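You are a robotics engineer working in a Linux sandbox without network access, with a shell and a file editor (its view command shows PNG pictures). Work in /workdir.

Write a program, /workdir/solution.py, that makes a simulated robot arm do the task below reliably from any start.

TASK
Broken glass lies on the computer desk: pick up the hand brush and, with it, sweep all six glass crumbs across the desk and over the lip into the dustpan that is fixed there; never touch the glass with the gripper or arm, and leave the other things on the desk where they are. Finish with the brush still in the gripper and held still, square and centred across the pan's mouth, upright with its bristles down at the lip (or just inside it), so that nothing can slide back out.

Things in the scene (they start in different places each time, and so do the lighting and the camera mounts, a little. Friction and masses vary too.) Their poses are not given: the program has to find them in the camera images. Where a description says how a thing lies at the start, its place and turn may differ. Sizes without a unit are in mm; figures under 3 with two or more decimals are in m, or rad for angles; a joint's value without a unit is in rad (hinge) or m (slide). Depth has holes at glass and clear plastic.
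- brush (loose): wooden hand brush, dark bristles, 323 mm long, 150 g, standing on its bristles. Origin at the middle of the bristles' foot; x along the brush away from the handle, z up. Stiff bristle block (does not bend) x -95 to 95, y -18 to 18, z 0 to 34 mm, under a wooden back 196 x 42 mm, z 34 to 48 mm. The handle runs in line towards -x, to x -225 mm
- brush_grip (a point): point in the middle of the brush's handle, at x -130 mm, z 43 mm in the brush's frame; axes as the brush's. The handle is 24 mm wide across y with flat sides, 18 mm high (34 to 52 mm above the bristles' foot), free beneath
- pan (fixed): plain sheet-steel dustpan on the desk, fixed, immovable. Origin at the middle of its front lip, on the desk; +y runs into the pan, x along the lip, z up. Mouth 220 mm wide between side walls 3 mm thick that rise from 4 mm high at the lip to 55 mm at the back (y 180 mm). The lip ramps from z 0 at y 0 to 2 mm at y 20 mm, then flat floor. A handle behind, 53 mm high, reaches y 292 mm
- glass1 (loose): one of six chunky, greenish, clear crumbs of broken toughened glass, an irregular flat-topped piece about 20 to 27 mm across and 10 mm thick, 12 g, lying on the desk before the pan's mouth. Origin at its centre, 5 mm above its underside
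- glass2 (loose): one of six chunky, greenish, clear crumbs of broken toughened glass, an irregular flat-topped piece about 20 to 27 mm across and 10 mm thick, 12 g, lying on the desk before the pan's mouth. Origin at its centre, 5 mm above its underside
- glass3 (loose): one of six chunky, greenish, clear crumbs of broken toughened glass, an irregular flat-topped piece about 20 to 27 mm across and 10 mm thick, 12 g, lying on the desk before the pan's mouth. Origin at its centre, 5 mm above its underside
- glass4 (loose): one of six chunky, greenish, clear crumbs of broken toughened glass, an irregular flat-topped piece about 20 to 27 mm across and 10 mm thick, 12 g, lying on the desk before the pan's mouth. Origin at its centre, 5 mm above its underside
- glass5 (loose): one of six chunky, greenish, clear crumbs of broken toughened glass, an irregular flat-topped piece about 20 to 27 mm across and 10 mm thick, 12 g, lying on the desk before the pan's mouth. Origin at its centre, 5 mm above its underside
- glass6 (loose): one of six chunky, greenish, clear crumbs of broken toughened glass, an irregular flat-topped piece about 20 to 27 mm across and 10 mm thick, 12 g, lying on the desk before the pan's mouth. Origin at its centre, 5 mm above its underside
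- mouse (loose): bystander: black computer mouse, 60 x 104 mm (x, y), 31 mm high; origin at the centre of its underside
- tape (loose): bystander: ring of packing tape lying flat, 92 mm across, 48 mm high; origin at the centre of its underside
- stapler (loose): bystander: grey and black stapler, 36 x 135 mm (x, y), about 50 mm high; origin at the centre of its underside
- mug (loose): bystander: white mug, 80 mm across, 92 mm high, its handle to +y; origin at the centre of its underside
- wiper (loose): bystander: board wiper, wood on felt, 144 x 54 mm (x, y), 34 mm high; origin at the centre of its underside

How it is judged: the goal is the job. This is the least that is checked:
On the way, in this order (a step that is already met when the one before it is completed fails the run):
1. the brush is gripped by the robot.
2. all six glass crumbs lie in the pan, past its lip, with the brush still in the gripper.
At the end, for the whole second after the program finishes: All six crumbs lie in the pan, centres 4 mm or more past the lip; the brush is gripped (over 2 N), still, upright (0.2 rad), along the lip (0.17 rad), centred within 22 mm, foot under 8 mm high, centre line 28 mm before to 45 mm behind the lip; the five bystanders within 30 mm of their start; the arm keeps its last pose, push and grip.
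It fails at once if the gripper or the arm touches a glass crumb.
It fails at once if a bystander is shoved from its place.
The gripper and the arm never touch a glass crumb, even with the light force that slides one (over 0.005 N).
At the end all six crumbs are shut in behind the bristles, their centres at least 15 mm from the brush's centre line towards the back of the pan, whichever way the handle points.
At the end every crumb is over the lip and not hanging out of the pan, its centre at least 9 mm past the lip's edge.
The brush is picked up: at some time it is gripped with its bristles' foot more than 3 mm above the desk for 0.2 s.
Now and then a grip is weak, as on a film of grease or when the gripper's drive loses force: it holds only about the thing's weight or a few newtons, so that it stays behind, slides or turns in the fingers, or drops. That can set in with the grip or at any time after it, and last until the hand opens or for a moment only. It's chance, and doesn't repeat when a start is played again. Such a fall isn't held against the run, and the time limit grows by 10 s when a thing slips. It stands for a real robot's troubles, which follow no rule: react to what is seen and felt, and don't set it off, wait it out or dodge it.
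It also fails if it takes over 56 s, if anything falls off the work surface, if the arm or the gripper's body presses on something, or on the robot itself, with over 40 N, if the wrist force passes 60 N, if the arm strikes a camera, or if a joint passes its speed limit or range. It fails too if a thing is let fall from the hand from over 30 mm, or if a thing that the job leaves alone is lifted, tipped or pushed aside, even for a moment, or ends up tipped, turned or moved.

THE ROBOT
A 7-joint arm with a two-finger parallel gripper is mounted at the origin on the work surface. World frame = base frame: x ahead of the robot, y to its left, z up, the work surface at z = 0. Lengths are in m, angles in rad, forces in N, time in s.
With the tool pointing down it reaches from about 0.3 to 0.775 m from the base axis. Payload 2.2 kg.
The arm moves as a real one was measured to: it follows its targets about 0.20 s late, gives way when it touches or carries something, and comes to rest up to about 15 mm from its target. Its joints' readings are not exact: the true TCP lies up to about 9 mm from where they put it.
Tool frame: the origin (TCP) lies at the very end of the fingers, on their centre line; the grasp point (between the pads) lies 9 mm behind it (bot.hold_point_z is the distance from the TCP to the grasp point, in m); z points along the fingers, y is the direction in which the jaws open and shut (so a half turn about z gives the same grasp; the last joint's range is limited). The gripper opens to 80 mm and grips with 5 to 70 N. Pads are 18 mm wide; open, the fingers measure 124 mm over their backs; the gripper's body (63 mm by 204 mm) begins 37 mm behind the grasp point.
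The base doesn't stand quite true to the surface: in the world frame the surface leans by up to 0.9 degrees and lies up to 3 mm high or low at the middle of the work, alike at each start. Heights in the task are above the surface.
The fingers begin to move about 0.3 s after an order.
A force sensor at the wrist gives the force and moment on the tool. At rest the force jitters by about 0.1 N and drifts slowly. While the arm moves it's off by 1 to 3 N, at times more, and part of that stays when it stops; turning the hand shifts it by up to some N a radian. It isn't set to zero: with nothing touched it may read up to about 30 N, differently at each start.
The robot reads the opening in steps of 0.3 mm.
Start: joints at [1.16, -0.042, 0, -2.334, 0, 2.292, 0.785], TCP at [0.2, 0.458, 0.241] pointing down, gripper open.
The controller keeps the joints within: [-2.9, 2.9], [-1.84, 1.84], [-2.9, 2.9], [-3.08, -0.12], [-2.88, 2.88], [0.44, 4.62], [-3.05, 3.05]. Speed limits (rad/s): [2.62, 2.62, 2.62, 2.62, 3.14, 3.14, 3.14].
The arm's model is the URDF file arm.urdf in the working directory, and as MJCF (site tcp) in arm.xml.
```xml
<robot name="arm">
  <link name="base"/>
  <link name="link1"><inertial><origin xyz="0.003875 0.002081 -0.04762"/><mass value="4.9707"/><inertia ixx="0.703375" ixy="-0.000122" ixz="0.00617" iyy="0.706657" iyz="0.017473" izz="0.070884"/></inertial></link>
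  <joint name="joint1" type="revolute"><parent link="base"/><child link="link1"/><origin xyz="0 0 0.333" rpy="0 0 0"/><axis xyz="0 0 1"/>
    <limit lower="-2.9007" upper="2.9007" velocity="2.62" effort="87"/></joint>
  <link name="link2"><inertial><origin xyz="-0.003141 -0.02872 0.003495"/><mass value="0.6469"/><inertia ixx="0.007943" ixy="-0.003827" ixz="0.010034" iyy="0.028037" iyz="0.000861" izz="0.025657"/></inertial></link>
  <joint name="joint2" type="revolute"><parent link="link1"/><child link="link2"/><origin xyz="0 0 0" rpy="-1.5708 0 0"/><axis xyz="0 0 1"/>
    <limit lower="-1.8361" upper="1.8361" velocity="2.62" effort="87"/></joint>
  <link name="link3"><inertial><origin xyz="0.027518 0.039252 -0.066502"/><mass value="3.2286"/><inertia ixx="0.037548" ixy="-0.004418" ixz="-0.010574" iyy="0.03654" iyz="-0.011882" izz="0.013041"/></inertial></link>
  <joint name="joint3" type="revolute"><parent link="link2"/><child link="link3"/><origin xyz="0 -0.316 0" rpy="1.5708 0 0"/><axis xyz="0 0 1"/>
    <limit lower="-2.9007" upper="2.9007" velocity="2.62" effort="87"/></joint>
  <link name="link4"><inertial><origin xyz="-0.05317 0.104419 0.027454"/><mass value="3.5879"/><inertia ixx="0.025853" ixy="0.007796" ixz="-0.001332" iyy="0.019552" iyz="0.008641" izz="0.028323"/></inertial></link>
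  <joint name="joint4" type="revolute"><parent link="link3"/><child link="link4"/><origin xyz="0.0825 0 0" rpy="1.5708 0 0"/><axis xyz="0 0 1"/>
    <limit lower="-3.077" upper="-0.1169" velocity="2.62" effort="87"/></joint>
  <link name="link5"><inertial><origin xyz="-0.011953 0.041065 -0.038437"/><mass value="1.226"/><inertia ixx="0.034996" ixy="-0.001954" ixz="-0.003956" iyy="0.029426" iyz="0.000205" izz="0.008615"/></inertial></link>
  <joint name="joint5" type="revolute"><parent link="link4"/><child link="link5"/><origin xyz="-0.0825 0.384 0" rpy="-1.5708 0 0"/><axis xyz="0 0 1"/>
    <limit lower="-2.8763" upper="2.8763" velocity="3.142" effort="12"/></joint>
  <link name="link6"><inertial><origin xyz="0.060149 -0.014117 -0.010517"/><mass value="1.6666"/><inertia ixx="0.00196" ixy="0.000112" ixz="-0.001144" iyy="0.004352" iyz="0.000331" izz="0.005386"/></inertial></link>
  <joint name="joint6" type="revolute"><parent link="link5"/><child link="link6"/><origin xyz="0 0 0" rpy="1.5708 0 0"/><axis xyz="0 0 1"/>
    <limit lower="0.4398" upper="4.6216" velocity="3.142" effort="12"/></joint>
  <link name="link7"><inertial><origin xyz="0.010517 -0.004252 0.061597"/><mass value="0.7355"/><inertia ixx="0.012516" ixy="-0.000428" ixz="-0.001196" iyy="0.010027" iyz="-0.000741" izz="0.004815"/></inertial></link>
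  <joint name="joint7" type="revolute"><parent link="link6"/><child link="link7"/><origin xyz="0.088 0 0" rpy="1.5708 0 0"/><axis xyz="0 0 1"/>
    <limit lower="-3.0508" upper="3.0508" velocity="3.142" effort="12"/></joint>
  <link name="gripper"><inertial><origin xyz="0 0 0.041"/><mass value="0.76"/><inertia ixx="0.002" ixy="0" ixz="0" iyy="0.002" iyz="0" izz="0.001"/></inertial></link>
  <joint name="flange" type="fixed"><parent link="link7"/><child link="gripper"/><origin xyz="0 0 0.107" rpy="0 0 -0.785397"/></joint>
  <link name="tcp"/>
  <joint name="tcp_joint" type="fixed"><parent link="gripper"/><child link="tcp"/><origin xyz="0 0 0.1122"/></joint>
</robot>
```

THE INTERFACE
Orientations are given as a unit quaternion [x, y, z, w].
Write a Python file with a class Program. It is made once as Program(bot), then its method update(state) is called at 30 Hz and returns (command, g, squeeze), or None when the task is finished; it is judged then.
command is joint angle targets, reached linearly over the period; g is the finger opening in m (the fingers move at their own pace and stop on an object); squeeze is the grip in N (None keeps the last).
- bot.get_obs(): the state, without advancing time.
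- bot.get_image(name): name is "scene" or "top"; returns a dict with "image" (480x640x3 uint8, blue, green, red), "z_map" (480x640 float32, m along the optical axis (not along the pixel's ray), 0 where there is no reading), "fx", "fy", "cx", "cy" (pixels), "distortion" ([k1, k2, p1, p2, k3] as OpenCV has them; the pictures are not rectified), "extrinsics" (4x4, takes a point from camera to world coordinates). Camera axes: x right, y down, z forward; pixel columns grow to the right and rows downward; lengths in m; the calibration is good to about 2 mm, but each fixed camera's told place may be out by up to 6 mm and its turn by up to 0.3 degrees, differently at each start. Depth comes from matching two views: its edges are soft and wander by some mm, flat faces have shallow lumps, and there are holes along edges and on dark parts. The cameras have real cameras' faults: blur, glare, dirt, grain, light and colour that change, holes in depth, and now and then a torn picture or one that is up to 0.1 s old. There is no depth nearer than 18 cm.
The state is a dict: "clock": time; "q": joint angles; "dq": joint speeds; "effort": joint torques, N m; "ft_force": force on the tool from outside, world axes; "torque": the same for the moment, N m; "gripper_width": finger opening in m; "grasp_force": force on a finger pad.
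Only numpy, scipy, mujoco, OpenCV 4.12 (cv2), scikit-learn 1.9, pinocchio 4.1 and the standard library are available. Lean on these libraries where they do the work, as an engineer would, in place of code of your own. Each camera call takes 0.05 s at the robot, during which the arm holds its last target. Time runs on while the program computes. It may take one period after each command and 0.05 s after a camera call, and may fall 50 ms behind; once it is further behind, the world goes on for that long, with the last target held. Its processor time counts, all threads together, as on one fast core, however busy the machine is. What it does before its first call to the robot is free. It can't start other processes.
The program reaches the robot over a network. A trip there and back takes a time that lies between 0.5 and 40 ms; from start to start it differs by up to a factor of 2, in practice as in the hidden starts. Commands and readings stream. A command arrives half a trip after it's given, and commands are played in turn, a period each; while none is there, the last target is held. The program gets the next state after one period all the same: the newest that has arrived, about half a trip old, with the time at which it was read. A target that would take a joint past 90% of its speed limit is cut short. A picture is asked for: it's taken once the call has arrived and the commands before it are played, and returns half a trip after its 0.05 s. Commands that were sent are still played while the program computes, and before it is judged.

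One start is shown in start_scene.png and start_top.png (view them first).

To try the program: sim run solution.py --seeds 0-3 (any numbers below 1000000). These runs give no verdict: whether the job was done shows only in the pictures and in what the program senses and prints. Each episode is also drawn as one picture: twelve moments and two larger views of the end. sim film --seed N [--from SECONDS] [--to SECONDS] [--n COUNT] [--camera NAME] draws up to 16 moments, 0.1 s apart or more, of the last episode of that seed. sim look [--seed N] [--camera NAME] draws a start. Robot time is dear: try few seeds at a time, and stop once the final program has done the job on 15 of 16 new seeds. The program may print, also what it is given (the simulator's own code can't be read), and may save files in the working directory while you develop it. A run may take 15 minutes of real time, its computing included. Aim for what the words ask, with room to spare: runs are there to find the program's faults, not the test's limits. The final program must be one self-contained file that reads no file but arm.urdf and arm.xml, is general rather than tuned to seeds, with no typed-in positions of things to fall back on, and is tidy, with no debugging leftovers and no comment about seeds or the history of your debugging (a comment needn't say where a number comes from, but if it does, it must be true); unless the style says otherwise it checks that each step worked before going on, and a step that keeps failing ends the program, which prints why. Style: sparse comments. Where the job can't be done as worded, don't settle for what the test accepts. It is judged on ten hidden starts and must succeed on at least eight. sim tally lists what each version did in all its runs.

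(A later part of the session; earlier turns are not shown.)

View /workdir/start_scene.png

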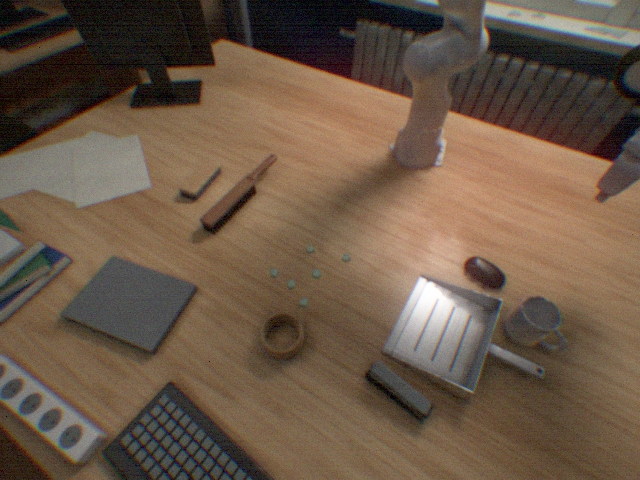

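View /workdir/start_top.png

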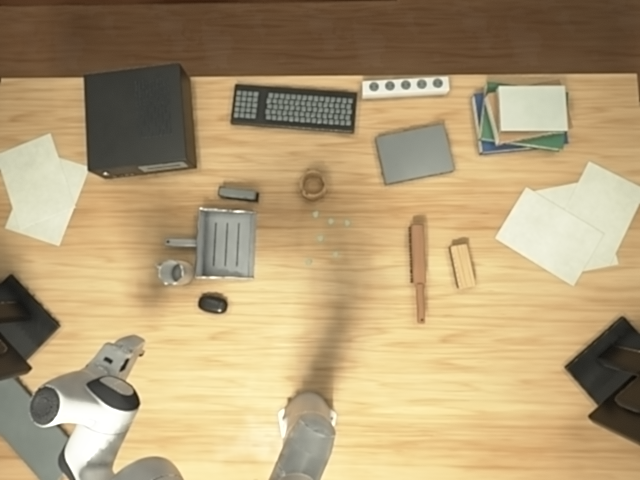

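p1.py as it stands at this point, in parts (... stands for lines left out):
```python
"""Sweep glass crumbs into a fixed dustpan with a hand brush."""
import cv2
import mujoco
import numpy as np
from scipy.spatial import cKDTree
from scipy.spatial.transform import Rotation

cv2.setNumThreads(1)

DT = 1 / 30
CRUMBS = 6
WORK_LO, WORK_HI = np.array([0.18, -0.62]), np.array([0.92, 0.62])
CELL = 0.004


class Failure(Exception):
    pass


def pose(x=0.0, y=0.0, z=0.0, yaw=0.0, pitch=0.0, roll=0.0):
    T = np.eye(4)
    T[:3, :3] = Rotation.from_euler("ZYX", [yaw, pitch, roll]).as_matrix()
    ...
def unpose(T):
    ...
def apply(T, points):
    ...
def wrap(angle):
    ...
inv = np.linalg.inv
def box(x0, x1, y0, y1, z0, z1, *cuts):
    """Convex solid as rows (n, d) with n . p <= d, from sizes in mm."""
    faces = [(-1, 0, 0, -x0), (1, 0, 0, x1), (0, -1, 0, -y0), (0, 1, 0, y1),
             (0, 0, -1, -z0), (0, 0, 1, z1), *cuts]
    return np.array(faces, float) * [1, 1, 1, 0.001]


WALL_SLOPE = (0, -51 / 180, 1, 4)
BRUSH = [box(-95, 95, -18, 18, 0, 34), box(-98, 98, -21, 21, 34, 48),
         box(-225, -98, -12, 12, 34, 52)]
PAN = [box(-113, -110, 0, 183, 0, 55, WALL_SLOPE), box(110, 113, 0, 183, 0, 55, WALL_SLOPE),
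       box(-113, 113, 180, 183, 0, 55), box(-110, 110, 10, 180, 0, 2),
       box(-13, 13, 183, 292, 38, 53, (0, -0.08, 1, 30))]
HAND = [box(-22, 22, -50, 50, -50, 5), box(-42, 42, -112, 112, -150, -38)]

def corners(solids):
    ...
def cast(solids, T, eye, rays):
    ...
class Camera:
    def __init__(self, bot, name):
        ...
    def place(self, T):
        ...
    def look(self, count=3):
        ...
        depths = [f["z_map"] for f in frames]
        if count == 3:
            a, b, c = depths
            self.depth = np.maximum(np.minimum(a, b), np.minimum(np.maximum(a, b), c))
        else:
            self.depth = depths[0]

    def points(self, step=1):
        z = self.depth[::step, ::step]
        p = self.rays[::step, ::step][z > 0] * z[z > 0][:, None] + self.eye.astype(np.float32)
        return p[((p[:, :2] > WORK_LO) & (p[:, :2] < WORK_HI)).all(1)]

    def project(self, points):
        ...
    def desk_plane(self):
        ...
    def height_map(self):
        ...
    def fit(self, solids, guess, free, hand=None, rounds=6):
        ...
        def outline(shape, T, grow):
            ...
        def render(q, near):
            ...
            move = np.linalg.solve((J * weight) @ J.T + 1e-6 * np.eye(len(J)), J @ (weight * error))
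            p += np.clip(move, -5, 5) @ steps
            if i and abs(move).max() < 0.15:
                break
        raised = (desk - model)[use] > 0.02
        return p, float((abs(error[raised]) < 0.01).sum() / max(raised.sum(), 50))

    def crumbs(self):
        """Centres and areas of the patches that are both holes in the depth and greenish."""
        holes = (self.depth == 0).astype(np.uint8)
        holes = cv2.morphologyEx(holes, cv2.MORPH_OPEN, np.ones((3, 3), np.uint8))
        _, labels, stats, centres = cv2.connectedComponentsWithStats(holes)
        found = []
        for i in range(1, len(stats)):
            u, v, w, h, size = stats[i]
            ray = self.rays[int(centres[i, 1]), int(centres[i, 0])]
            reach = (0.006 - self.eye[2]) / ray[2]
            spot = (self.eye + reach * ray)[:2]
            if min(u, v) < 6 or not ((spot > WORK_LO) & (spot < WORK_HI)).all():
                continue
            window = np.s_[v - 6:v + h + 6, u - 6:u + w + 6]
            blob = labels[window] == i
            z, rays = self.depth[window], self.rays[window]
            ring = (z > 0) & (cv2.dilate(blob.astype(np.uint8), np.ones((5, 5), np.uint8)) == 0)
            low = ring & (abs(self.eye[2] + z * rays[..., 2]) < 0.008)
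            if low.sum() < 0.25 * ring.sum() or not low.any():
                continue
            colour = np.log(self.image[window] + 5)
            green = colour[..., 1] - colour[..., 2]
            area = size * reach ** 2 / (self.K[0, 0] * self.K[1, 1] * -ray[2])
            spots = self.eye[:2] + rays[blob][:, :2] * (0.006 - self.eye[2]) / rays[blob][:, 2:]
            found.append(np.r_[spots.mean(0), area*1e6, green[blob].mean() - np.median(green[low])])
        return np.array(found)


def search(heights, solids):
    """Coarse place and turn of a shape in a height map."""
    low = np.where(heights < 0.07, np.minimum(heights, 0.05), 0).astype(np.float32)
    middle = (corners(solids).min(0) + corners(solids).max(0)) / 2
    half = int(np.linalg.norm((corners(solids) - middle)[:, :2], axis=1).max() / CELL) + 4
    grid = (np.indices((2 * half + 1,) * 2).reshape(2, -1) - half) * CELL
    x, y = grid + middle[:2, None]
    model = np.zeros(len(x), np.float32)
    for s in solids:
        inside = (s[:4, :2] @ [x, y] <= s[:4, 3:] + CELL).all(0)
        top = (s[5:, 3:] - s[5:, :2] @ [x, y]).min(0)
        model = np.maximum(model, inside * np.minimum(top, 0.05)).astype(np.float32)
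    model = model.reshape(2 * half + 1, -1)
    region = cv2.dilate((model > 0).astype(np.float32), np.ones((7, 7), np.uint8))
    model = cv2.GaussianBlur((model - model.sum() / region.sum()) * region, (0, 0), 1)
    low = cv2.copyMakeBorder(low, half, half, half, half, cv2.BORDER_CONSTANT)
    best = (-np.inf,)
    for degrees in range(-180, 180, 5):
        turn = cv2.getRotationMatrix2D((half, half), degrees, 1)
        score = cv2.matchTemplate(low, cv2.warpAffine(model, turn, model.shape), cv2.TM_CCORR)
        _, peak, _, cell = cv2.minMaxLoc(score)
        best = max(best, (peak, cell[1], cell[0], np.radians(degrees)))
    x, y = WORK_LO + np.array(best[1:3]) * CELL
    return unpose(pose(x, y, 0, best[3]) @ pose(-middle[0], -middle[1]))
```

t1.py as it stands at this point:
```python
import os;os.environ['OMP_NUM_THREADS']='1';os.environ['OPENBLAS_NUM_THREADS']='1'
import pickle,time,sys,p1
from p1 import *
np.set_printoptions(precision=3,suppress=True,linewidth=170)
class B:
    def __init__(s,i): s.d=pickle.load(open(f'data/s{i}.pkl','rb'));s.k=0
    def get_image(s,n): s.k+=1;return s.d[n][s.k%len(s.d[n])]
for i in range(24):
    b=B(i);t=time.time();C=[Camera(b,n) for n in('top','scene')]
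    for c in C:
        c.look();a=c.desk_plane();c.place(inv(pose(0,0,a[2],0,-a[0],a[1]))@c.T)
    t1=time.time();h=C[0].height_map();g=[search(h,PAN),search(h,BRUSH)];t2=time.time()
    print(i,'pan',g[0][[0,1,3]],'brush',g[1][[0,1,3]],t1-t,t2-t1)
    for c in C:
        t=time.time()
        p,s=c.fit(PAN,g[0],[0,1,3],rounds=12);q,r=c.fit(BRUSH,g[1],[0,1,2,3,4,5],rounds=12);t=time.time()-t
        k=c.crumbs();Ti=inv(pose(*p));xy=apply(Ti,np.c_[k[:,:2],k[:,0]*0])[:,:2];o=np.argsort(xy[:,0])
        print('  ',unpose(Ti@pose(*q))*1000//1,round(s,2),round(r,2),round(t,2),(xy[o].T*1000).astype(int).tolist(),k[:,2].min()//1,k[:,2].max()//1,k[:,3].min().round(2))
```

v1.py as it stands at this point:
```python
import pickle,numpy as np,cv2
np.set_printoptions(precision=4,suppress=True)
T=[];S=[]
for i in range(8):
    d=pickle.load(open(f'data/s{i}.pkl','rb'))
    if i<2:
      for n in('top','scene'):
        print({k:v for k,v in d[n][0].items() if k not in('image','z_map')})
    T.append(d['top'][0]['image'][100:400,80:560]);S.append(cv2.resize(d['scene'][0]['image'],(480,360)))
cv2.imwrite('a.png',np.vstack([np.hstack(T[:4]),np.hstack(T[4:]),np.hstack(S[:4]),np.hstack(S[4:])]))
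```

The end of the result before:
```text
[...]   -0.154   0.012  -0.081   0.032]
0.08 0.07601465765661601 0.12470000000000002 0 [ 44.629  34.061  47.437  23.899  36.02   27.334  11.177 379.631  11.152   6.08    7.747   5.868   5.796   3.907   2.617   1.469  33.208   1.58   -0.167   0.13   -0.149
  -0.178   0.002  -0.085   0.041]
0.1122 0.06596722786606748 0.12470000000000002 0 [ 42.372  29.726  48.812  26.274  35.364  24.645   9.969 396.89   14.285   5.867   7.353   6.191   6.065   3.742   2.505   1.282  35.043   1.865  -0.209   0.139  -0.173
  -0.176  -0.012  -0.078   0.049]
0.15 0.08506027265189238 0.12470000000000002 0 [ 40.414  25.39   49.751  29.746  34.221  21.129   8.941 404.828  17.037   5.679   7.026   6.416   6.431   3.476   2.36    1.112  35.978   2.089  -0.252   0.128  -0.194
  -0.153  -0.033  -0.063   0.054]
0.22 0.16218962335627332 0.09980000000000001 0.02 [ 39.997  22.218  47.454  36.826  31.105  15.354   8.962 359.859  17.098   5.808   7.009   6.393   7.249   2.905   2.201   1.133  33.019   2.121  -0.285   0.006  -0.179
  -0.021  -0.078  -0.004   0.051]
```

```bash
cd /workdir; python - <<'E'
s=open('p1.py').read()
a=s.index('import cv2');b=s.index('def pose(')
s=s[:a]+'''from collections import deque

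import cv2
import mujoco
import numpy as np
from scipy.ndimage import distance_transform_edt, gaussian_filter1d
from scipy.optimize import differential_evolution
from scipy.spatial.distance import cdist
from scipy.spatial.transform import Rotation

cv2.setNumThreads(1)

DT = 1 / 30
TIME_LIMIT = 56.0
WORK_LO, WORK_HI = np.array([0.18, -0.62]), np.array([0.92, 0.62])
CELL = 0.004

CRUMBS = 6
CRUMB_RADIUS = 0.012
HALF_LENGTH, HALF_WIDTH = 0.095, 0.018
HANDLE_WIDTH = 0.024
GRIP_X, GRIP_Z = -0.125, 0.034
OPENING, SQUEEZE = 0.062, 70.0
CARRY_HEIGHT, HIGH_CARRY_HEIGHT = 0.024, 0.08
REST = np.array([0.0, 0.009, 0.0])  # the brush's final x, y and yaw in the pan's frame


class Failure(Exception):
    pass


class Slip(Exception):
    pass


'''+s[b:]
a=s.index('    def crumbs(self)');b=s.index('def search(')
s=s[:a]+'''    def heights(self, window):
        z = self.depth[window]
        return np.where(z > 0, self.eye[2] + z * self.rays[window][..., 2], np.nan)

    def sees_bare_desk(self, spot):
        u, v = self.project(np.r_[spot, 0.006][None])[0].round().astype(int)
        heights = self.heights(np.s_[v - 2:v + 3, u - 2:u + 3])
        return (abs(heights) < 0.009).sum() >= 23

    def glass(self, brush):
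        """Patches of desk points where the depth has a hole that is greenish or lies in the open."""
        holes = (self.depth == 0).astype(np.uint8)
        holes = cv2.morphologyEx(holes, cv2.MORPH_OPEN, np.ones((3, 3), np.uint8))
        _, labels, stats, _ = cv2.connectedComponentsWithStats(holes)
        patches = []
        for i, (u, v, w, h, size) in enumerate(stats):
            if min(u, v) < 6 or size > 1500:
                continue
            window = np.s_[v - 6:v + h + 6, u - 6:u + w + 6]
            blob = labels[window] == i
            ring = cv2.dilate(blob.astype(np.uint8), np.ones((5, 5), np.uint8)) == 0
            blob[blob] = np.isinf(cast(BRUSH, brush, self.eye, self.rays[window][blob].T))
            rays = self.rays[window][blob]
            reach = (0.006 - self.eye[2]) / rays[:, 2]
            spots = self.eye[:2] + rays[:, :2] * reach[:, None]
            area = (reach ** 2 / -rays[:, 2]).sum() / (self.K[0, 0] * self.K[1, 1])
            if area < 1.3e-4 or not ((spots > WORK_LO) & (spots < WORK_HI)).all():
                continue
            heights = self.heights(window)
            desk = ring & (abs(heights) < 0.009)
            openness = desk.sum() / max((ring & np.isfinite(heights)).sum(), 1)
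            if openness < 0.2:
                continue
            colour = np.log(self.image[window] + 5)
            _, green, red = colour[blob].mean(0) - np.median(colour[desk], 0)
            greenish = green - red > 0.05
            if green > -0.7 and (greenish or openness > 0.8):
                patches.append(Patch(spots.mean(0), spots, area, greenish))
        return patches


'''+s[b:]
s=s.replace("import deque","import deque, namedtuple").replace("class Failure(",'Patch = namedtuple("Patch", "centre spots area greenish")\n\n\nclass Failure(').replace('frame\n\n\nPatch','frame\n\nPatch')
s=s.replace("blob[blob] =","blob[blob.copy()] =")
a=s.index('    def look(');b=s.index('    def points(')
s=s[:a]+'''    def look(self):
        """Median of three frames, against grain and torn pictures."""
        frames = [self.bot.get_image(self.name) for _ in range(3)]
        self.image, self.depth = (
            np.maximum(np.minimum(a, b), np.minimum(np.maximum(a, b), c))
            for a, b, c in ([f[key] for f in frames] for key in ("image", "z_map")))

'''+s[b:]
s=s.replace("np.log(self.image[window] + 5)","np.log(self.image[window] + 5.0)")
open('q1.py','w').write(s)
E
cat > q2.py <<'E'


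def in_pan(crumbs):
    return (abs(crumbs.real) < 0.108) & (crumbs.imag > 0.018) & (crumbs.imag < 0.18)


def from_bristles(local):
    """Distance from the bristle block, for points x + iy in the brush's frame."""
    return np.hypot(np.maximum(abs(local.real) - HALF_LENGTH, 0),
                    np.maximum(abs(local.imag) - HALF_WIDTH, 0))


def seen_from(places, crumbs):
    return (crumbs - (places[..., :1] + 1j * places[..., 1:2])) * np.exp(-1j * places[..., 2:])


def shortfall(value, wanted, scale):
    return (np.maximum(wanted - value, 0) / scale) ** 2


class Planner:
    """Plans in the pan's frame: points are x + iy, brush places are rows of x, y, yaw."""
    STEP, SPAN, STEPS = 0.002, 0.8, 44
    HEAD = np.array([x + y * 1j for x in np.linspace(-0.098, 0.098, 7) for y in (-0.021, 0.021)]
                    + [-0.098, 0.098])
    HANDLE = np.array([x + y * 1j for x in (-0.225, -0.19, -0.155) for y in (-0.012, 0.012)]
                      + [GRIP_X + x + y * 1j for x in (-0.01, 0.01) for y in (-0.034, 0.034)])
    BODY = np.array([GRIP_X + x + y * 1j for x in (-0.032, 0.032) for y in np.linspace(-0.102, 0.102, 4)])

    def __init__(self, pan, points):
        self.base = complex(*inv(pan)[:2, 3])
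        axis = np.arange(-self.SPAN, self.SPAN, self.STEP)
        x, y = np.meshgrid(axis, axis, indexing="ij")
        p = apply(inv(pan), points)
        p = p[~((abs(p[:, 0]) < 0.128) & (p[:, 1] > -0.005) & (p[:, 1] < 0.2))]
        self.fields = []
        for level in (0.012, 0.022, 0.066):
            taken = np.zeros(x.shape, np.float32)
            taken[self.cells((p[:, 0] + 1j * p[:, 1])[p[:, 2] > level])] = 1
            taken *= cv2.boxFilter(taken, -1, (7, 7), normalize=False) > 3.5
            self.fields.append(distance_transform_edt(taken == 0) * self.STEP)
        # The walls are fixed, so they need less room than the bystanders.
        for field, front in zip(self.fields, (0.0, 0.07)):
            walls = np.hypot(abs(x) - 0.1115, y - np.clip(y, front, 0.18))
            back = np.hypot(np.maximum(abs(x) - 0.1115, 0), y - 0.18)
            np.minimum(field, np.minimum(walls, back) + 0.008, out=field)

    def cells(self, points):
        last = round(2 * self.SPAN / self.STEP) - 1
        return tuple(np.clip(((v + self.SPAN) / self.STEP + 0.5).astype(int), 0, last)
                     for v in (points.real, points.imag))

    def clearance(self, paths):
        centre, turn = paths[..., :1] + 1j * paths[..., 1:2], np.exp(1j * paths[..., 2:])
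        return np.min([field[self.cells(centre + turn * outline)].min(-1)
                       for field, outline in zip(self.fields, (self.HEAD, self.HANDLE, self.BODY))], 0)

    def strain(self, paths):
        """Cost of nearing the end of the arm's reach or of the wrist's turn."""
        turn = np.exp(1j * paths[..., 2])
        hand = paths[..., 0] + 1j * paths[..., 1] + GRIP_X * turn - self.base
        return (shortfall(abs(hand), 0.34, 0.01) + shortfall(-abs(hand), -0.74, 0.01)
                + shortfall(-abs(np.angle(hand / turn)), -1.85, 0.05)).max(-1)

    def push(self, paths, crumbs):
        """Where each path leaves the crumbs, and the risk of losing or jamming one on the way."""
        centre, turn = paths[..., :1] + 1j * paths[..., 1:2], np.exp(1j * paths[..., 2:])
        face = HALF_WIDTH + CRUMB_RADIUS
        at = np.tile(crumbs, (len(paths), 1))
        local = (at - centre[:, 0]) / turn[:, 0]
        landing = shortfall(from_bristles(local), 0.032, 0.008)
        track = []
        for i in range(1, paths.shape[1]):
            before, local = local, (at - centre[:, i]) / turn[:, i]
            ahead = (abs(local.real) < HALF_LENGTH + 0.004) & (local.imag > 0)
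            depth = np.maximum(face - local.imag, 0) * ahead
            local += np.minimum(np.maximum((before - local).real, -0.25 * depth), 0.25 * depth) + 1j * depth
            at = centre[:, i] + turn[:, i] * local
            gaps = (at[:, :, None] - at[:, None]).astype(np.complex64)
            at += (gaps * np.maximum(0.022 / (abs(gaps) + 1e-6) - 1, 0)).sum(2) / 2
            track.append(at)
        track = np.stack(track, 1)
        local = seen_from(paths[:, 1:], track)
        gap = from_bristles(local)
        edge = np.minimum(shortfall(-abs(local.real), -0.066, 0.02), shortfall(gap, 0.027, 0.011))
        squeeze = shortfall(self.fields[0][self.cells(track)], 0.034, 0.009) * (abs(track - crumbs) > 0.004)
        return at, (landing + edge.max(1) + squeeze.max(1)).sum(1)

    @staticmethod
    def work_left(crumbs):
        out = ~in_pan(crumbs - 0.008j)
        aside = np.arctan2(np.maximum(abs(crumbs.real) - 0.055, 0), 0.02 - crumbs.imag)
        spread = np.where(out, crumbs.real, -1).max(-1) - np.where(out, crumbs.real, 1).min(-1)
        each = 0.15 + 2.5 * np.maximum(aside - 0.1, 0) * (abs(crumbs.real) > 0.055) + 0.3 * abs(crumbs)
        return 1.5 * out.any(-1) + (each * out).sum(-1) + 20 * np.clip(spread - 0.125, 0, 0.06)

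    def arcs(self, genes):
        """Paths from the origin along three arcs, each with a length, a curvature and a sideways drift."""
        ends = genes[:, :3].cumsum(1)
        step = ends[:, 2:] / self.STEPS
        travelled = step * (np.arange(self.STEPS) + 0.5)
        arc = (travelled[..., None] > ends[:, None, :2]).sum(2)
        bend = np.take_along_axis(genes[:, 3:6], arc, 1) * step
        yaw = bend.cumsum(1)
        heading = yaw - bend / 2 + np.take_along_axis(genes[:, 6:9], arc, 1)
        centre = (1j * step * np.exp(1j * heading)).cumsum(1)
        return np.pad(centre, ((0, 0), (1, 0))), np.pad(yaw, ((0, 0), (1, 0)))

    def stroke(self, crumbs):
        """The best stroke to the lip or, if that would leave hard work, one that gathers strays."""
        before = self.work_left(crumbs)
        worst = crumbs[self.work_left(crumbs[:, None]).argmax()]

        def deliver(genes):
            centre, yaw = self.arcs(genes)
            return (REST + np.stack([-centre.real, -centre.imag, yaw], 2))[:, ::-1]

        def gather(genes):
            centre, yaw = self.arcs(genes)
            centre = worst + (centre - genes[:, 9:10] - 1j * genes[:, 10:11]) * np.exp(1j * genes[:, 11:])
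            return np.stack([centre.real, centre.imag, yaw + genes[:, 11:]], 2)

        def cost(genes, shape):
            genes = genes.T
            paths = shape(genes)
            after, risk = self.push(paths, crumbs)
            left = self.work_left(after)
            room = self.clearance(paths[:, ::2]).min(1)
            effort = (genes[:, :3] * (1 + 0.02 * genes[:, 3:6] ** 2 + 15 * genes[:, 6:9] ** 2)).sum(1)
            idle = 6 * (left > max(before - 0.25, 0))
            return (left + risk + effort + idle + self.strain(paths[:, ::4])
                    + shortfall(room, 0.021, 0.007) + shortfall(room, 0.013, 0.001))

        def solve(shape, bounds):
            low, high = np.array(bounds).T
            genes = np.random.default_rng(0).uniform(low, high, (600, len(low)))
            genes[:, 3:9] *= np.linspace(0, 1, len(genes))[:, None]
            first = genes[np.argsort(cost(genes.T, shape))[:70]]
            best = differential_evolution(cost, bounds, (shape,), "currenttobest1bin", maxiter=45,
                                          mutation=(0.4, 0.9), recombination=0.9, init=first, seed=0,
                                          polish=False, vectorized=True, updating="deferred")
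            return best.fun, shape(best.x[None])[0]

        bends = [(-10, 10)] * 3 + [(-0.35, 0.35)] * 3
        options = [solve(deliver, [(0.015, 0.12), (0.01, 0.2), (0.01, 0.25)] + bends)]
        if options[0][0] > 1.7 and before > 0:
            options.append(solve(gather, [(0.01, 0.1)] * 3 + bends
                                 + [(-0.09, 0.09), (0.04, 0.2), (-1.9, 1.9)]))
        path = min(options, key=lambda option: option[0])[1]
        if self.clearance(path).min() < 0.008:
            raise Failure("no stroke reaches the glass without brushing something else")
        return path

    def route(self, start, goal, crumbs):
        """A carrying path and its height: low, and round the glass where there is room."""
        bows = np.random.default_rng(0).normal(size=(2, 250, 1, 3)) * [0.12, 0.12, 0.4]
        bows *= np.linspace(0, 1.5, 250)[:, None, None]
        t = np.linspace(0, 1, 25)[:, None]
        paths = start + t * (goal - start) + 3 * t * (1 - t) * ((1 - t) * bows[0] + t * bows[1])
        room = self.clearance(paths)
        wanted = min(room[0, 0], room[0, -1], 0.025)
        steps = np.linalg.norm(np.diff(paths, axis=1) * [1, 1, 0.2], axis=2)
        over_glass = (from_bristles(seen_from(paths[:, 1:], crumbs)) < 0.02).any(2)
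        toll = 1 + 3 * over_glass + shortfall(room[:, 1:], 0.035, 0.01)
        best = ((steps * toll).sum(1) + self.strain(paths) + shortfall(room.min(1), wanted, 0.004)).argmin()
        if room[best].min() < wanted - 0.005:
            return paths[0], HIGH_CARRY_HEIGHT
        return paths[best], CARRY_HEIGHT


class Arm:
    """Tracks joint paths by offsetting the targets for the arm's compliance, inertia and friction."""
    DELAY = 0.125
    JOINT_STIFFNESS = np.diag([40, 30, 50, 25, 35, 25, 10])
    FLANGE_STIFFNESS = np.diag([400, 400, 400, 15, 15, 15])
    JOINT_DAMPING = np.diag([5.9, 7.3, 6.2, 6.0, 3.7, 2.5, 1.3])
    FLANGE_DAMPING = np.diag([35, 35, 35, 1.9, 1.9, 1.9])
    FRICTION = np.array([0.75, 1.0, 0.6, 0.8, 0.8, 0.52, 0.35])
    FLANGE, HEAD = (0, 0, -0.1122), (-GRIP_X, 0, GRIP_Z)

    def __init__(self):
        self.model = mujoco.MjModel.from_xml_path("arm.xml")
        self.data = mujoco.MjData(self.model)
        self.site = self.model.site("tcp").id
        self.history = deque(maxlen=10)
        self.trim = np.zeros(7)
        self.lift = 0.0

    def forward(self, q):
        self.data.qpos[:] = q
        mujoco.mj_kinematics(self.model, self.data)
        T = np.eye(4)
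        T[:3, :3] = self.data.site_xmat[self.site].reshape(3, 3)
        T[:3, 3] = self.data.site_xpos[self.site]
        return T

    def jacobian(self, q, point=(0, 0, 0)):
        where = apply(self.forward(q), np.array(point, float))
        mujoco.mj_comPos(self.model, self.data)
        J = np.zeros((6, 7))
        mujoco.mj_jac(self.model, self.data, J[:3], J[3:], where, self.model.site_bodyid[self.site])
        return J

    def inverse(self, goal, q):
        low, high = self.model.jnt_range.T
        ease = np.array([1, 1, 0.05, 1, 1, 1, 1])
        for _ in range(3):
            T, J = self.forward(q), self.jacobian(q)
            turn = cv2.Rodrigues(goal[:3, :3] @ T[:3, :3].T)[0].ravel()
            error = np.r_[goal[:3, 3] - T[:3, 3], turn]
            q = q + (J * ease).T @ np.linalg.solve((J * ease) @ J.T + 1e-5 * np.eye(6), error)
            q = np.clip(q, low + 0.08, high - 0.08)
        return q

    def command(self, state, q, dq, ddq, lift, on_desk):
        """Joint targets that follow q and add an upward force at the brush's head."""
        self.history.append(np.r_[state["clock"], q])
        clock, *joints = np.array(self.history).T
        error = np.array([np.interp(state["clock"] - self.DELAY, clock, j) for j in joints]) - state["q"]
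        J, head = self.jacobian(q, self.FLANGE), self.jacobian(q, self.HEAD)
        self.lag = head[:3] @ error
        stiffness = self.JOINT_STIFFNESS + J.T @ self.FLANGE_STIFFNESS @ J
        damping = self.JOINT_DAMPING + J.T @ self.FLANGE_DAMPING @ J
        if on_desk:
            give = np.linalg.solve(stiffness, head[2])
            error -= give * self.lag[2] / (head[2] @ give)
        self.trim = np.clip(self.trim + 1.5 * DT * stiffness @ error, -2 * self.FRICTION, 2 * self.FRICTION)
        self.lift += np.clip(lift - self.lift, -0.4, 0.4)
        inertia = np.zeros(7)
        mujoco.mj_forward(self.model, self.data)
        mujoco.mj_mulM(self.model, self.data, inertia, ddq)
        direction = np.tanh(dq / 0.008)
        direction += (1 - abs(direction)) * 0.5 * np.tanh(error / 0.004)
        torque = inertia + damping @ dq + self.FRICTION * direction + self.trim + self.lift * head[2]
        return np.clip(q + np.linalg.solve(stiffness, torque), *(self.model.jnt_range + [0.03, -0.03]).T)


def timed(places, speed, ramp):
    """Rows of x, y, z, yaw, one per period, along a polyline with a soft start and stop."""
    places = np.array(places, float)
    along = np.r_[0, (np.linalg.norm(np.diff(places, axis=0) * [1, 1, 1, 0.22], axis=1) + 1e-9).cumsum()]
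    duration = max(along[-1] / speed + ramp, 2 * ramp)
    t = np.arange(DT / 2, duration, DT)
    progress = (np.sin(np.clip(np.minimum(t, duration - t) / ramp, 0, 1) * np.pi / 2) ** 2).cumsum()
    progress = np.r_[0, 0, progress / progress[-1], 1, 1] * along[-1]
    rows = np.array([np.interp(progress, along, column) for column in places.T]).T
    return gaussian_filter1d(rows, 1.5, axis=0, mode="nearest")
E
cat > q3.py <<'E'


def tilted(plane):
    return pose(0, 0, plane[2], 0, -plane[0], plane[1])


def divide(spots, count):
    """Centres of the touching crumbs that make up one patch."""
    stop = (cv2.TERM_CRITERIA_MAX_ITER, 15, 0)
    return cv2.kmeans(spots.astype(np.float32), count, None, stop, 3, cv2.KMEANS_PP_CENTERS)[2]


class Program:
    """Poses are in the desk's frame: the base frame levelled on the desk."""
    GRIP = pose(GRIP_X, 0, GRIP_Z, roll=np.pi)
    BRUSH_WEIGHT, PRESS = 1.4, 1.0

    def __init__(self, bot):
        self.bot, self.arm = bot, Arm()
        self.opening, self.lift, self.on_desk = OPENING, 0.0, False
        self.holding = False
        self.offset = np.zeros(3)  # where the brush is seen, from where the joints put it
        self.steps = self.run()

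    def update(self, state):
        self.state = state
        try:
            return next(self.steps), self.opening, SQUEEZE
        except StopIteration:
            print("Done: the glass is in the pan and the brush closes its mouth.")
        except Failure as reason:
            print(f"Stopped: {reason}.")
        return None

    # Seeing

    def survey(self):
        self.cameras = self.scene, self.top = [Camera(self.bot, name) for name in ("scene", "top")]
        for camera in self.cameras:
            camera.look()
        planes = [camera.desk_plane() for camera in self.cameras]
        self.desk = tilted(np.mean(planes, 0))
        for camera, plane in zip(self.cameras, planes):
            T = inv(tilted(plane)) @ camera.T
            T[:2, 3] = apply(inv(self.desk), camera.eye)[:2]
            camera.place(T)

        heights = self.top.height_map()
        fits = []
        for name, solids in (("pan", PAN), ("brush", BRUSH)):
            above, agreement = self.top.fit(solids, search(heights, solids), [0, 1, 3], rounds=12)
            aslant, support = self.scene.fit(solids, above, [0, 1, 3], rounds=12)
            if min(agreement, support) < 0.5:
                raise Failure(f"the {name} was not found")
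            fits.append([pose(*aslant), pose(*above)])
        shifts = self.register(*fits)
        self.pan, self.brush = (self.midway(shifts[0] @ a, shifts[1] @ b) for a, b in fits)
        self.lookout = self.to_pan(self.brush)

        points = self.top.points()
        local = apply(inv(self.brush), points)
        own = (abs(local[:, 1]) < 0.042) & (local[:, 0] > -0.245) & (local[:, 0] < 0.118)
        self.planner = Planner(self.pan, points[~own & (points[:, 2] > 0.012) & (points[:, 2] < 0.2)])
        self.glare = []
        self.crumb_area = {camera: np.median([p.area for p in self.patches(camera)] or [4e-4])
                           for camera in self.cameras}
        self.count_crumbs(self.cameras)
        if not len(self.crumbs):
            raise Failure("no glass was found")

    @staticmethod
    def midway(a, b):
        return a @ pose(*unpose(inv(a) @ b) / 2)

    def register(self, pans, brushes):
        """Move each camera halfway towards the other's view of the pan, the brush and the crumbs."""
        a, b = ([apply(pan, np.array([0, 0.12, 0]))[:2], brush[:2, 3]]
                + [p.centre for p in camera.glass(brush)]
                for camera, pan, brush in zip(self.cameras, pans, brushes))
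        a, b = np.array(a), np.array(b)
        distance = cdist(a + (b[:2] - a[:2]).mean(0), b)
        matched = (distance.min(1) < 0.01) | (np.arange(len(a)) < 2)
        a, b = a[matched], b[distance.argmin(1)[matched]]
        turn = np.angle(np.vdot((a - a.mean(0)) @ [1, 1j], (b - b.mean(0)) @ [1, 1j]))
        middle = (a.mean(0) + b.mean(0)) / 2
        shifts = [pose(*middle, 0, yaw) @ pose(*-p.mean(0)) for p, yaw in ((a, turn / 2), (b, -turn / 2))]
        for camera, shift in zip(self.cameras, shifts):
            camera.place(shift @ camera.T)
        return shifts

    def patches(self, camera):
        """One camera's glass, less the holes that the other camera has shown to be glare."""
        other = self.top if camera is self.scene else self.scene
        found = []
        for patch in camera.glass(self.brush):
            if all(other.sees_bare_desk(spot) for spot in divide(patch.spots, 2)):
                self.glare.append(patch.centre)
            elif patch.greenish or all(np.linalg.norm(patch.centre - g) > 0.015 for g in self.glare):
                found.append(patch)
        return found

    def count_crumbs(self, cameras):
        centres, covered = [], np.full((1, 2), np.inf)
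        for camera, other in (cameras, cameras[::-1]):
            for patch in self.patches(camera):
                if cdist(patch.spots, covered).min() < 0.004:
                    continue
                count = int(np.clip(round(patch.area / self.crumb_area[camera]), 1, CRUMBS))
                centres += [np.r_[c, 0] for c in divide(patch.spots, count) if not other.sees_bare_desk(c)]
                if camera is cameras[0]:
                    covered = np.r_[covered, patch.spots]
        self.crumbs = apply(inv(self.pan), np.reshape(centres, (-1, 3)))[:, :2] @ [1, 1j]

    def hand(self):
        return inv(self.desk) @ self.arm.forward(self.state["q"])

    def to_pan(self, T):
        return unpose(inv(self.pan) @ T)[[0, 1, 3]]

    def check_brush(self):
        """See where the brush sits in the fingers."""
        self.scene.look()
        hand = self.hand()
        nominal = hand @ inv(self.GRIP)
        guess = unpose(nominal @ pose(*self.offset))
        seen, agreement = self.scene.fit(BRUSH, guess, [0, 1, 2, 3, 4], hand)
        self.brush = pose(*seen)
        x, y, z, yaw, pitch, _ = unpose(inv(nominal) @ self.brush)
        if not self.grip_is_firm():
            raise Slip("the grip gave way")
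        if agreement < 0.6 or abs(x) > 0.022 or abs(z) > 0.012 or max(abs(yaw), abs(pitch)) > 0.055:
            raise Slip("the brush moved in the fingers")
        self.offset = np.array([x, y, z])

    def find_brush(self):
        """Locate the brush where it stands free on the desk."""
        self.scene.look()
        hand = self.hand()
        for guess in (self.brush, hand @ inv(self.GRIP), None):
            start = search(self.scene.height_map(), BRUSH) if guess is None else unpose(guess)
            seen, agreement = self.scene.fit(BRUSH, start * [1, 1, 0, 1, 0, 0], [0, 1, 3], hand, 15)
            if agreement < 0.8:
                seen, agreement = self.scene.fit(BRUSH, seen, [0, 1, 2, 3, 4], hand, 10)
            if agreement > 0.72 and seen[2] > -0.004:
                self.brush = pose(*seen)
                return True
        return False

    def grip_is_firm(self):
        return (self.state["grasp_force"] > SQUEEZE / 3
                and abs(self.state["gripper_width"] - HANDLE_WIDTH) < 0.003)

    # Moving: a place is the x, y, z and yaw of the brush, or of where it would be in the hand.

    def place(self):
        T = inv(self.desk) @ self.arm.forward(self.q) @ inv(self.GRIP) @ pose(*self.offset)
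        return unpose(T)[:4]

    def places(self, path, height):
        spots = apply(self.pan, np.c_[path[:, :2], np.full(len(path), height)])
        return np.c_[spots, path[:, 2] + unpose(self.pan)[3]]

    def follow(self, places, speed, ramp=0.3, alarm=None):
        """Returns False if the alarm cut the move short."""
        places = np.vstack([self.place(), places])
        places[:, 3] = np.unwrap(places[:, 3])
        tool = pose(*-self.offset) @ self.GRIP
        path = [self.q]
        for row in timed(places, speed, ramp):
            path.append(self.arm.inverse(self.desk @ pose(*row) @ tool, path[-1]))
        path = np.array(path[1:])
        dq = np.gradient(path, DT, axis=0)
        ddq = np.gradient(dq, DT, axis=0)
        if abs(dq).max() > 2.1:
            raise Failure("a move is beyond the arm's reach")
        index, pace, stopping = 0.0, 1.0, False
        while index < len(path) - 1 and pace > 0:
            i = int(index)
            self.q = path[i] + (index - i) * (path[i + 1] - path[i])
            braking = stopping * 0.15
            acceleration = ddq[i] * pace ** 2 - dq[i] * braking / DT
            yield self.arm.command(self.state, self.q, dq[i] * pace, acceleration, self.lift, self.on_desk)
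            stopping = stopping or bool(alarm and alarm())
            pace -= braking
            index += pace
        return not stopping

    def hold(self, seconds):
        for _ in range(round(seconds / DT)):
            yield self.arm.command(self.state, self.q, np.zeros(7), np.zeros(7), self.lift, self.on_desk)

    def settle(self, tolerance=0.003):
        yield from self.hold(0.17)
        for _ in range(20):
            if np.linalg.norm(self.arm.lag[:2 if self.on_desk else 3]) < tolerance:
                break
            yield from self.hold(DT)

    def move_to_height(self, height):
        goal = self.place()
        goal[2] = height
        yield from self.follow([goal], 0.15, 0.25)

    # The job

    def pick_up(self):
        self.offset = np.zeros(3)
        handle = apply(self.brush, np.array([GRIP_X, 0, GRIP_Z]))
        goal = unpose(pose(*handle, unpose(self.brush)[3]) @ pose(-GRIP_X, 0, -GRIP_Z))[:4]
        above = goal + [0, 0, 0.045, 0]
        if self.place()[2] > 0.12:
            yield from self.follow([(self.place() + 9 * goal) / 10 + [0, 0, 0.09, 0], above], 0.55, 0.7)
        elif np.linalg.norm((self.place() - goal) * [1, 1, 1, 0.1]) > 0.014:
            yield from self.move_to_height(above[2])
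            yield from self.follow([above], 0.25)
        yield from self.settle(0.005)
        yield from self.follow([goal], 0.1)
        yield from self.settle(0.002)
        self.opening = 0.0
        for _ in range(36):
            yield from self.hold(DT)
            if self.grip_is_firm():
                break
        yield from self.hold(0.1)
        if not self.grip_is_firm():
            raise Slip("the fingers did not close firmly on the handle")
        self.lift = self.BRUSH_WEIGHT
        yield from self.move_to_height(CARRY_HEIGHT)
        yield from self.hold(0.2)
        self.check_brush()
        self.holding = True

    def let_go(self):
        """Stand the brush on the desk, open the hand and find the brush again."""
        if self.state["gripper_width"] > HANDLE_WIDTH / 2:
            yield from self.move_to_height(0.0)
        self.lift = 0.0
        yield from self.hold(0.1)
        self.opening, self.holding, self.on_desk = OPENING, False, False
        yield from self.hold(0.8)
        if not self.find_brush():
            yield from self.move_to_height(0.11)
            yield from self.settle()
            if not self.find_brush():
                raise Failure("the brush is lost or has fallen over")

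    def carry(self, goal):
        """Take the brush through the air to above a place in the pan's frame."""
        def slipping():
            here = self.to_pan(pose(*self.place()))
            over_glass = (from_bristles(seen_from(here, self.crumbs)) < 0.035).any()
            dropped = self.state["gripper_width"] < HANDLE_WIDTH / 2
            return dropped or not (self.grip_is_firm() or over_glass)

        here = self.to_pan(pose(*self.place()))
        if self.on_desk:
            back = self.to_pan(pose(*self.place()) @ pose(y=-0.012))
            if self.planner.clearance(back) > 0.012:
                here = back
            self.lift, self.on_desk = self.BRUSH_WEIGHT, False
            yield from self.follow(self.places(here[None], CARRY_HEIGHT), 0.15, 0.25)
        path, height = self.planner.route(here, goal, self.crumbs)
        if height > CARRY_HEIGHT:
            yield from self.move_to_height(height)
        arrived = yield from self.follow(self.places(path, height), 0.3, 0.4, slipping)
        yield from self.settle()
        self.check_brush()
        if not arrived:
            raise Slip("the grip faltered")

    def sweep(self, path):
        def trouble():
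            return not self.grip_is_firm() or np.linalg.norm(self.arm.lag[:2]) > 0.018

        yield from self.carry(path[0])
        yield from self.follow(self.places(path[:1], 0.0), 0.1, 0.28)
        self.lift, self.on_desk = -self.PRESS, True
        yield from self.hold(0.2)
        # A long stroke pauses before the mouth to sight the brush again.
        gate = int(np.argmax(path[:, 1] > -0.06))
        legs = [path[1:gate + 1], path[gate + 1:]] if path[0, 1] < -0.16 and 0 < gate < len(path) - 2 else [path[1:]]
        for leg in legs:
            arrived = yield from self.follow(self.places(leg, 0.0), 0.12, 0.35, trouble)
            yield from self.settle() if arrived else self.hold(0.2)
            self.check_brush()
            if not arrived:
                self.q = self.state["q"]
                break

    def closes_pan(self):
        error = abs(self.to_pan(self.brush) - REST)
        return self.on_desk and (error < [0.012, 0.012, 0.08]).all() and self.brush[2, 3] < 0.006

    def take_stock(self):
        """Count the glass; if some is hidden, take the brush out of the way and count again."""
        self.top.look()
        self.count_crumbs(self.cameras)
        finished = self.closes_pan() and in_pan(self.crumbs).all()
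        if len(self.crumbs) < CRUMBS and not (finished and self.state["clock"] > TIME_LIMIT - 13):
            yield from self.carry(self.lookout)
            self.top.look()
            self.count_crumbs(self.cameras)
            self.all_seen_in = in_pan(self.crumbs).all()
        if not len(self.crumbs):
            raise Failure("the glass is out of sight")

    def run(self):
        self.q = self.state["q"]
        self.survey()
        self.all_seen_in = False
        slips = strokes = 0
        while True:
            try:
                if not self.holding:
                    yield from self.pick_up()
                if strokes and not self.all_seen_in:
                    yield from self.take_stock()
                if self.closes_pan() and in_pan(self.crumbs).all():
                    yield from self.hold(0.3)
                    self.check_brush()
                    return
                strokes += 1
                if strokes > 7:
                    raise Failure("seven strokes did not get all the glass into the pan")
                yield from self.sweep(self.planner.stroke(self.crumbs))
            except Slip as reason:
                slips += 1
                if slips > 4:
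                    raise Failure(f"the brush cannot be held, {reason}")
                print(f"Gripping again: {reason}.")
                yield from self.let_go()
E
cat q1.py q2.py q3.py > solution.py
sed -i 's/box(-98, 98, -21, 21, 34, 48)/box(-98, 98, -21, 21, 34, 47)/; s/box(-225, -98, -12, 12, 34, 52)/box(-225, -98, -12, 12, 34, 51)/' solution.py
cat > t8.py <<'E'
import os;os.environ['OMP_NUM_THREADS']='1';os.environ['OPENBLAS_NUM_THREADS']='1'
import pickle,time,sys
from solution import *
from multiprocessing import Pool
class B:
    def __init__(s,i): s.d=pickle.load(open(f'data/s{i}.pkl','rb'));s.k=0
    def get_image(s,n): s.k+=1;return s.d[n][s.k%len(s.d[n])]
def f(i):
    P=Program(B(i));t=time.process_time();P.survey();o=f'{i} n={len(P.crumbs)} t={time.process_time()-t:.2f}';c=P.crumbs;pl=P.planner
    im=cv2.cvtColor(((pl.fields[0]>.0095)*100+(pl.fields[0]>.002)*155).astype('u1'),8);px=lambda z:(int(z.imag/.002+400),int(z.real/.002+400))
    for z in c: cv2.circle(im,px(z),6,(0,180,0),-1)
    for k in range(6):
        t=time.process_time()
        try:p=pl.stroke(c)
        except Failure as e: o+=str(e);break
        a,r=pl.push(p[None],c);c=a[0]
        o+=f' | {time.process_time()-t:.2f}s in={in_pan(c).sum()} risk={r[0]:.2f} room={pl.clearance(p).min()*1e3:.0f}'
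        col=[(0,0,255),(255,0,0),(200,0,200),(0,160,255),(0,0,0),(0,0,0)][k]
        for q in p[::4]: z=q[0]+1j*q[1];e=np.exp(1j*q[2])*.095;cv2.line(im,px(z-e),px(z+e),col)
        for z in c: cv2.circle(im,px(z),6,col)
        if in_pan(c).all():break
    return o,im[250:530,160:500][::-1,::-1]
if __name__=='__main__':
    R=Pool(4).map(f,range(24));print(*[r[0] for r in R],sep='\n')
    cv2.imwrite('a.png',np.vstack([np.hstack([r[1] for r in R[i:i+6]]) for i in range(0,24,6)]))
E
python t8.py
```

View /workdir/a.png

```text
0 n=6 t=0.73 | 0.37s in=6 risk=0.01 room=21
1 n=6 t=0.76 | 0.38s in=6 risk=0.18 room=20
2 n=6 t=0.71 | 0.36s in=6 risk=0.06 room=21
3 n=6 t=0.73 | 0.36s in=6 risk=0.00 room=20
4 n=6 t=0.66 | 0.37s in=6 risk=0.43 room=20
5 n=6 t=0.69 | 0.35s in=6 risk=0.13 room=21
6 n=6 t=0.67 | 0.36s in=6 risk=0.06 room=21
7 n=6 t=0.75 | 0.50s in=5 risk=0.00 room=21 | 0.34s in=6 risk=0.00 room=21
8 n=6 t=0.69 | 0.72s in=5 risk=0.21 room=20 | 0.35s in=6 risk=0.05 room=21
9 n=6 t=0.80 | 0.71s in=0 risk=0.19 room=18 | 0.38s in=6 risk=0.01 room=20
10 n=6 t=0.66 | 0.21s in=6 risk=0.00 room=21
11 n=6 t=0.65 | 0.76s in=6 risk=2.14 room=18
12 n=6 t=0.66 | 0.36s in=6 risk=0.00 room=21
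13 n=6 t=0.70 | 0.40s in=6 risk=0.13 room=20
14 n=6 t=0.65 | 0.71s in=0 risk=0.00 room=21 | 0.77s in=0 risk=0.90 room=20 | 0.50s in=0 risk=0.00 room=124 | 0.51s in=0 risk=0.00 room=124 | 0.49s in=0 risk=0.00 room=124 | 0.51s in=0 risk=0.00 room=124
15 n=6 t=0.65 | 0.21s in=6 risk=0.00 room=21
16 n=6 t=0.72 | 0.19s in=6 risk=0.00 room=21
17 n=6 t=0.74 | 0.31s in=6 risk=0.00 room=21
18 n=6 t=0.71 | 0.37s in=6 risk=0.01 room=21
19 n=6 t=0.72 | 0.40s in=6 risk=0.05 room=21
20 n=6 t=0.73 | 0.38s in=6 risk=0.11 room=21
21 n=6 t=0.63 | 0.31s in=5 risk=0.00 room=21 | 0.35s in=6 risk=0.00 room=21
22 n=6 t=0.72 | 0.34s in=6 risk=0.03 room=21
23 n=6 t=0.70 | 0.30s in=6 risk=0.00 room=21
```

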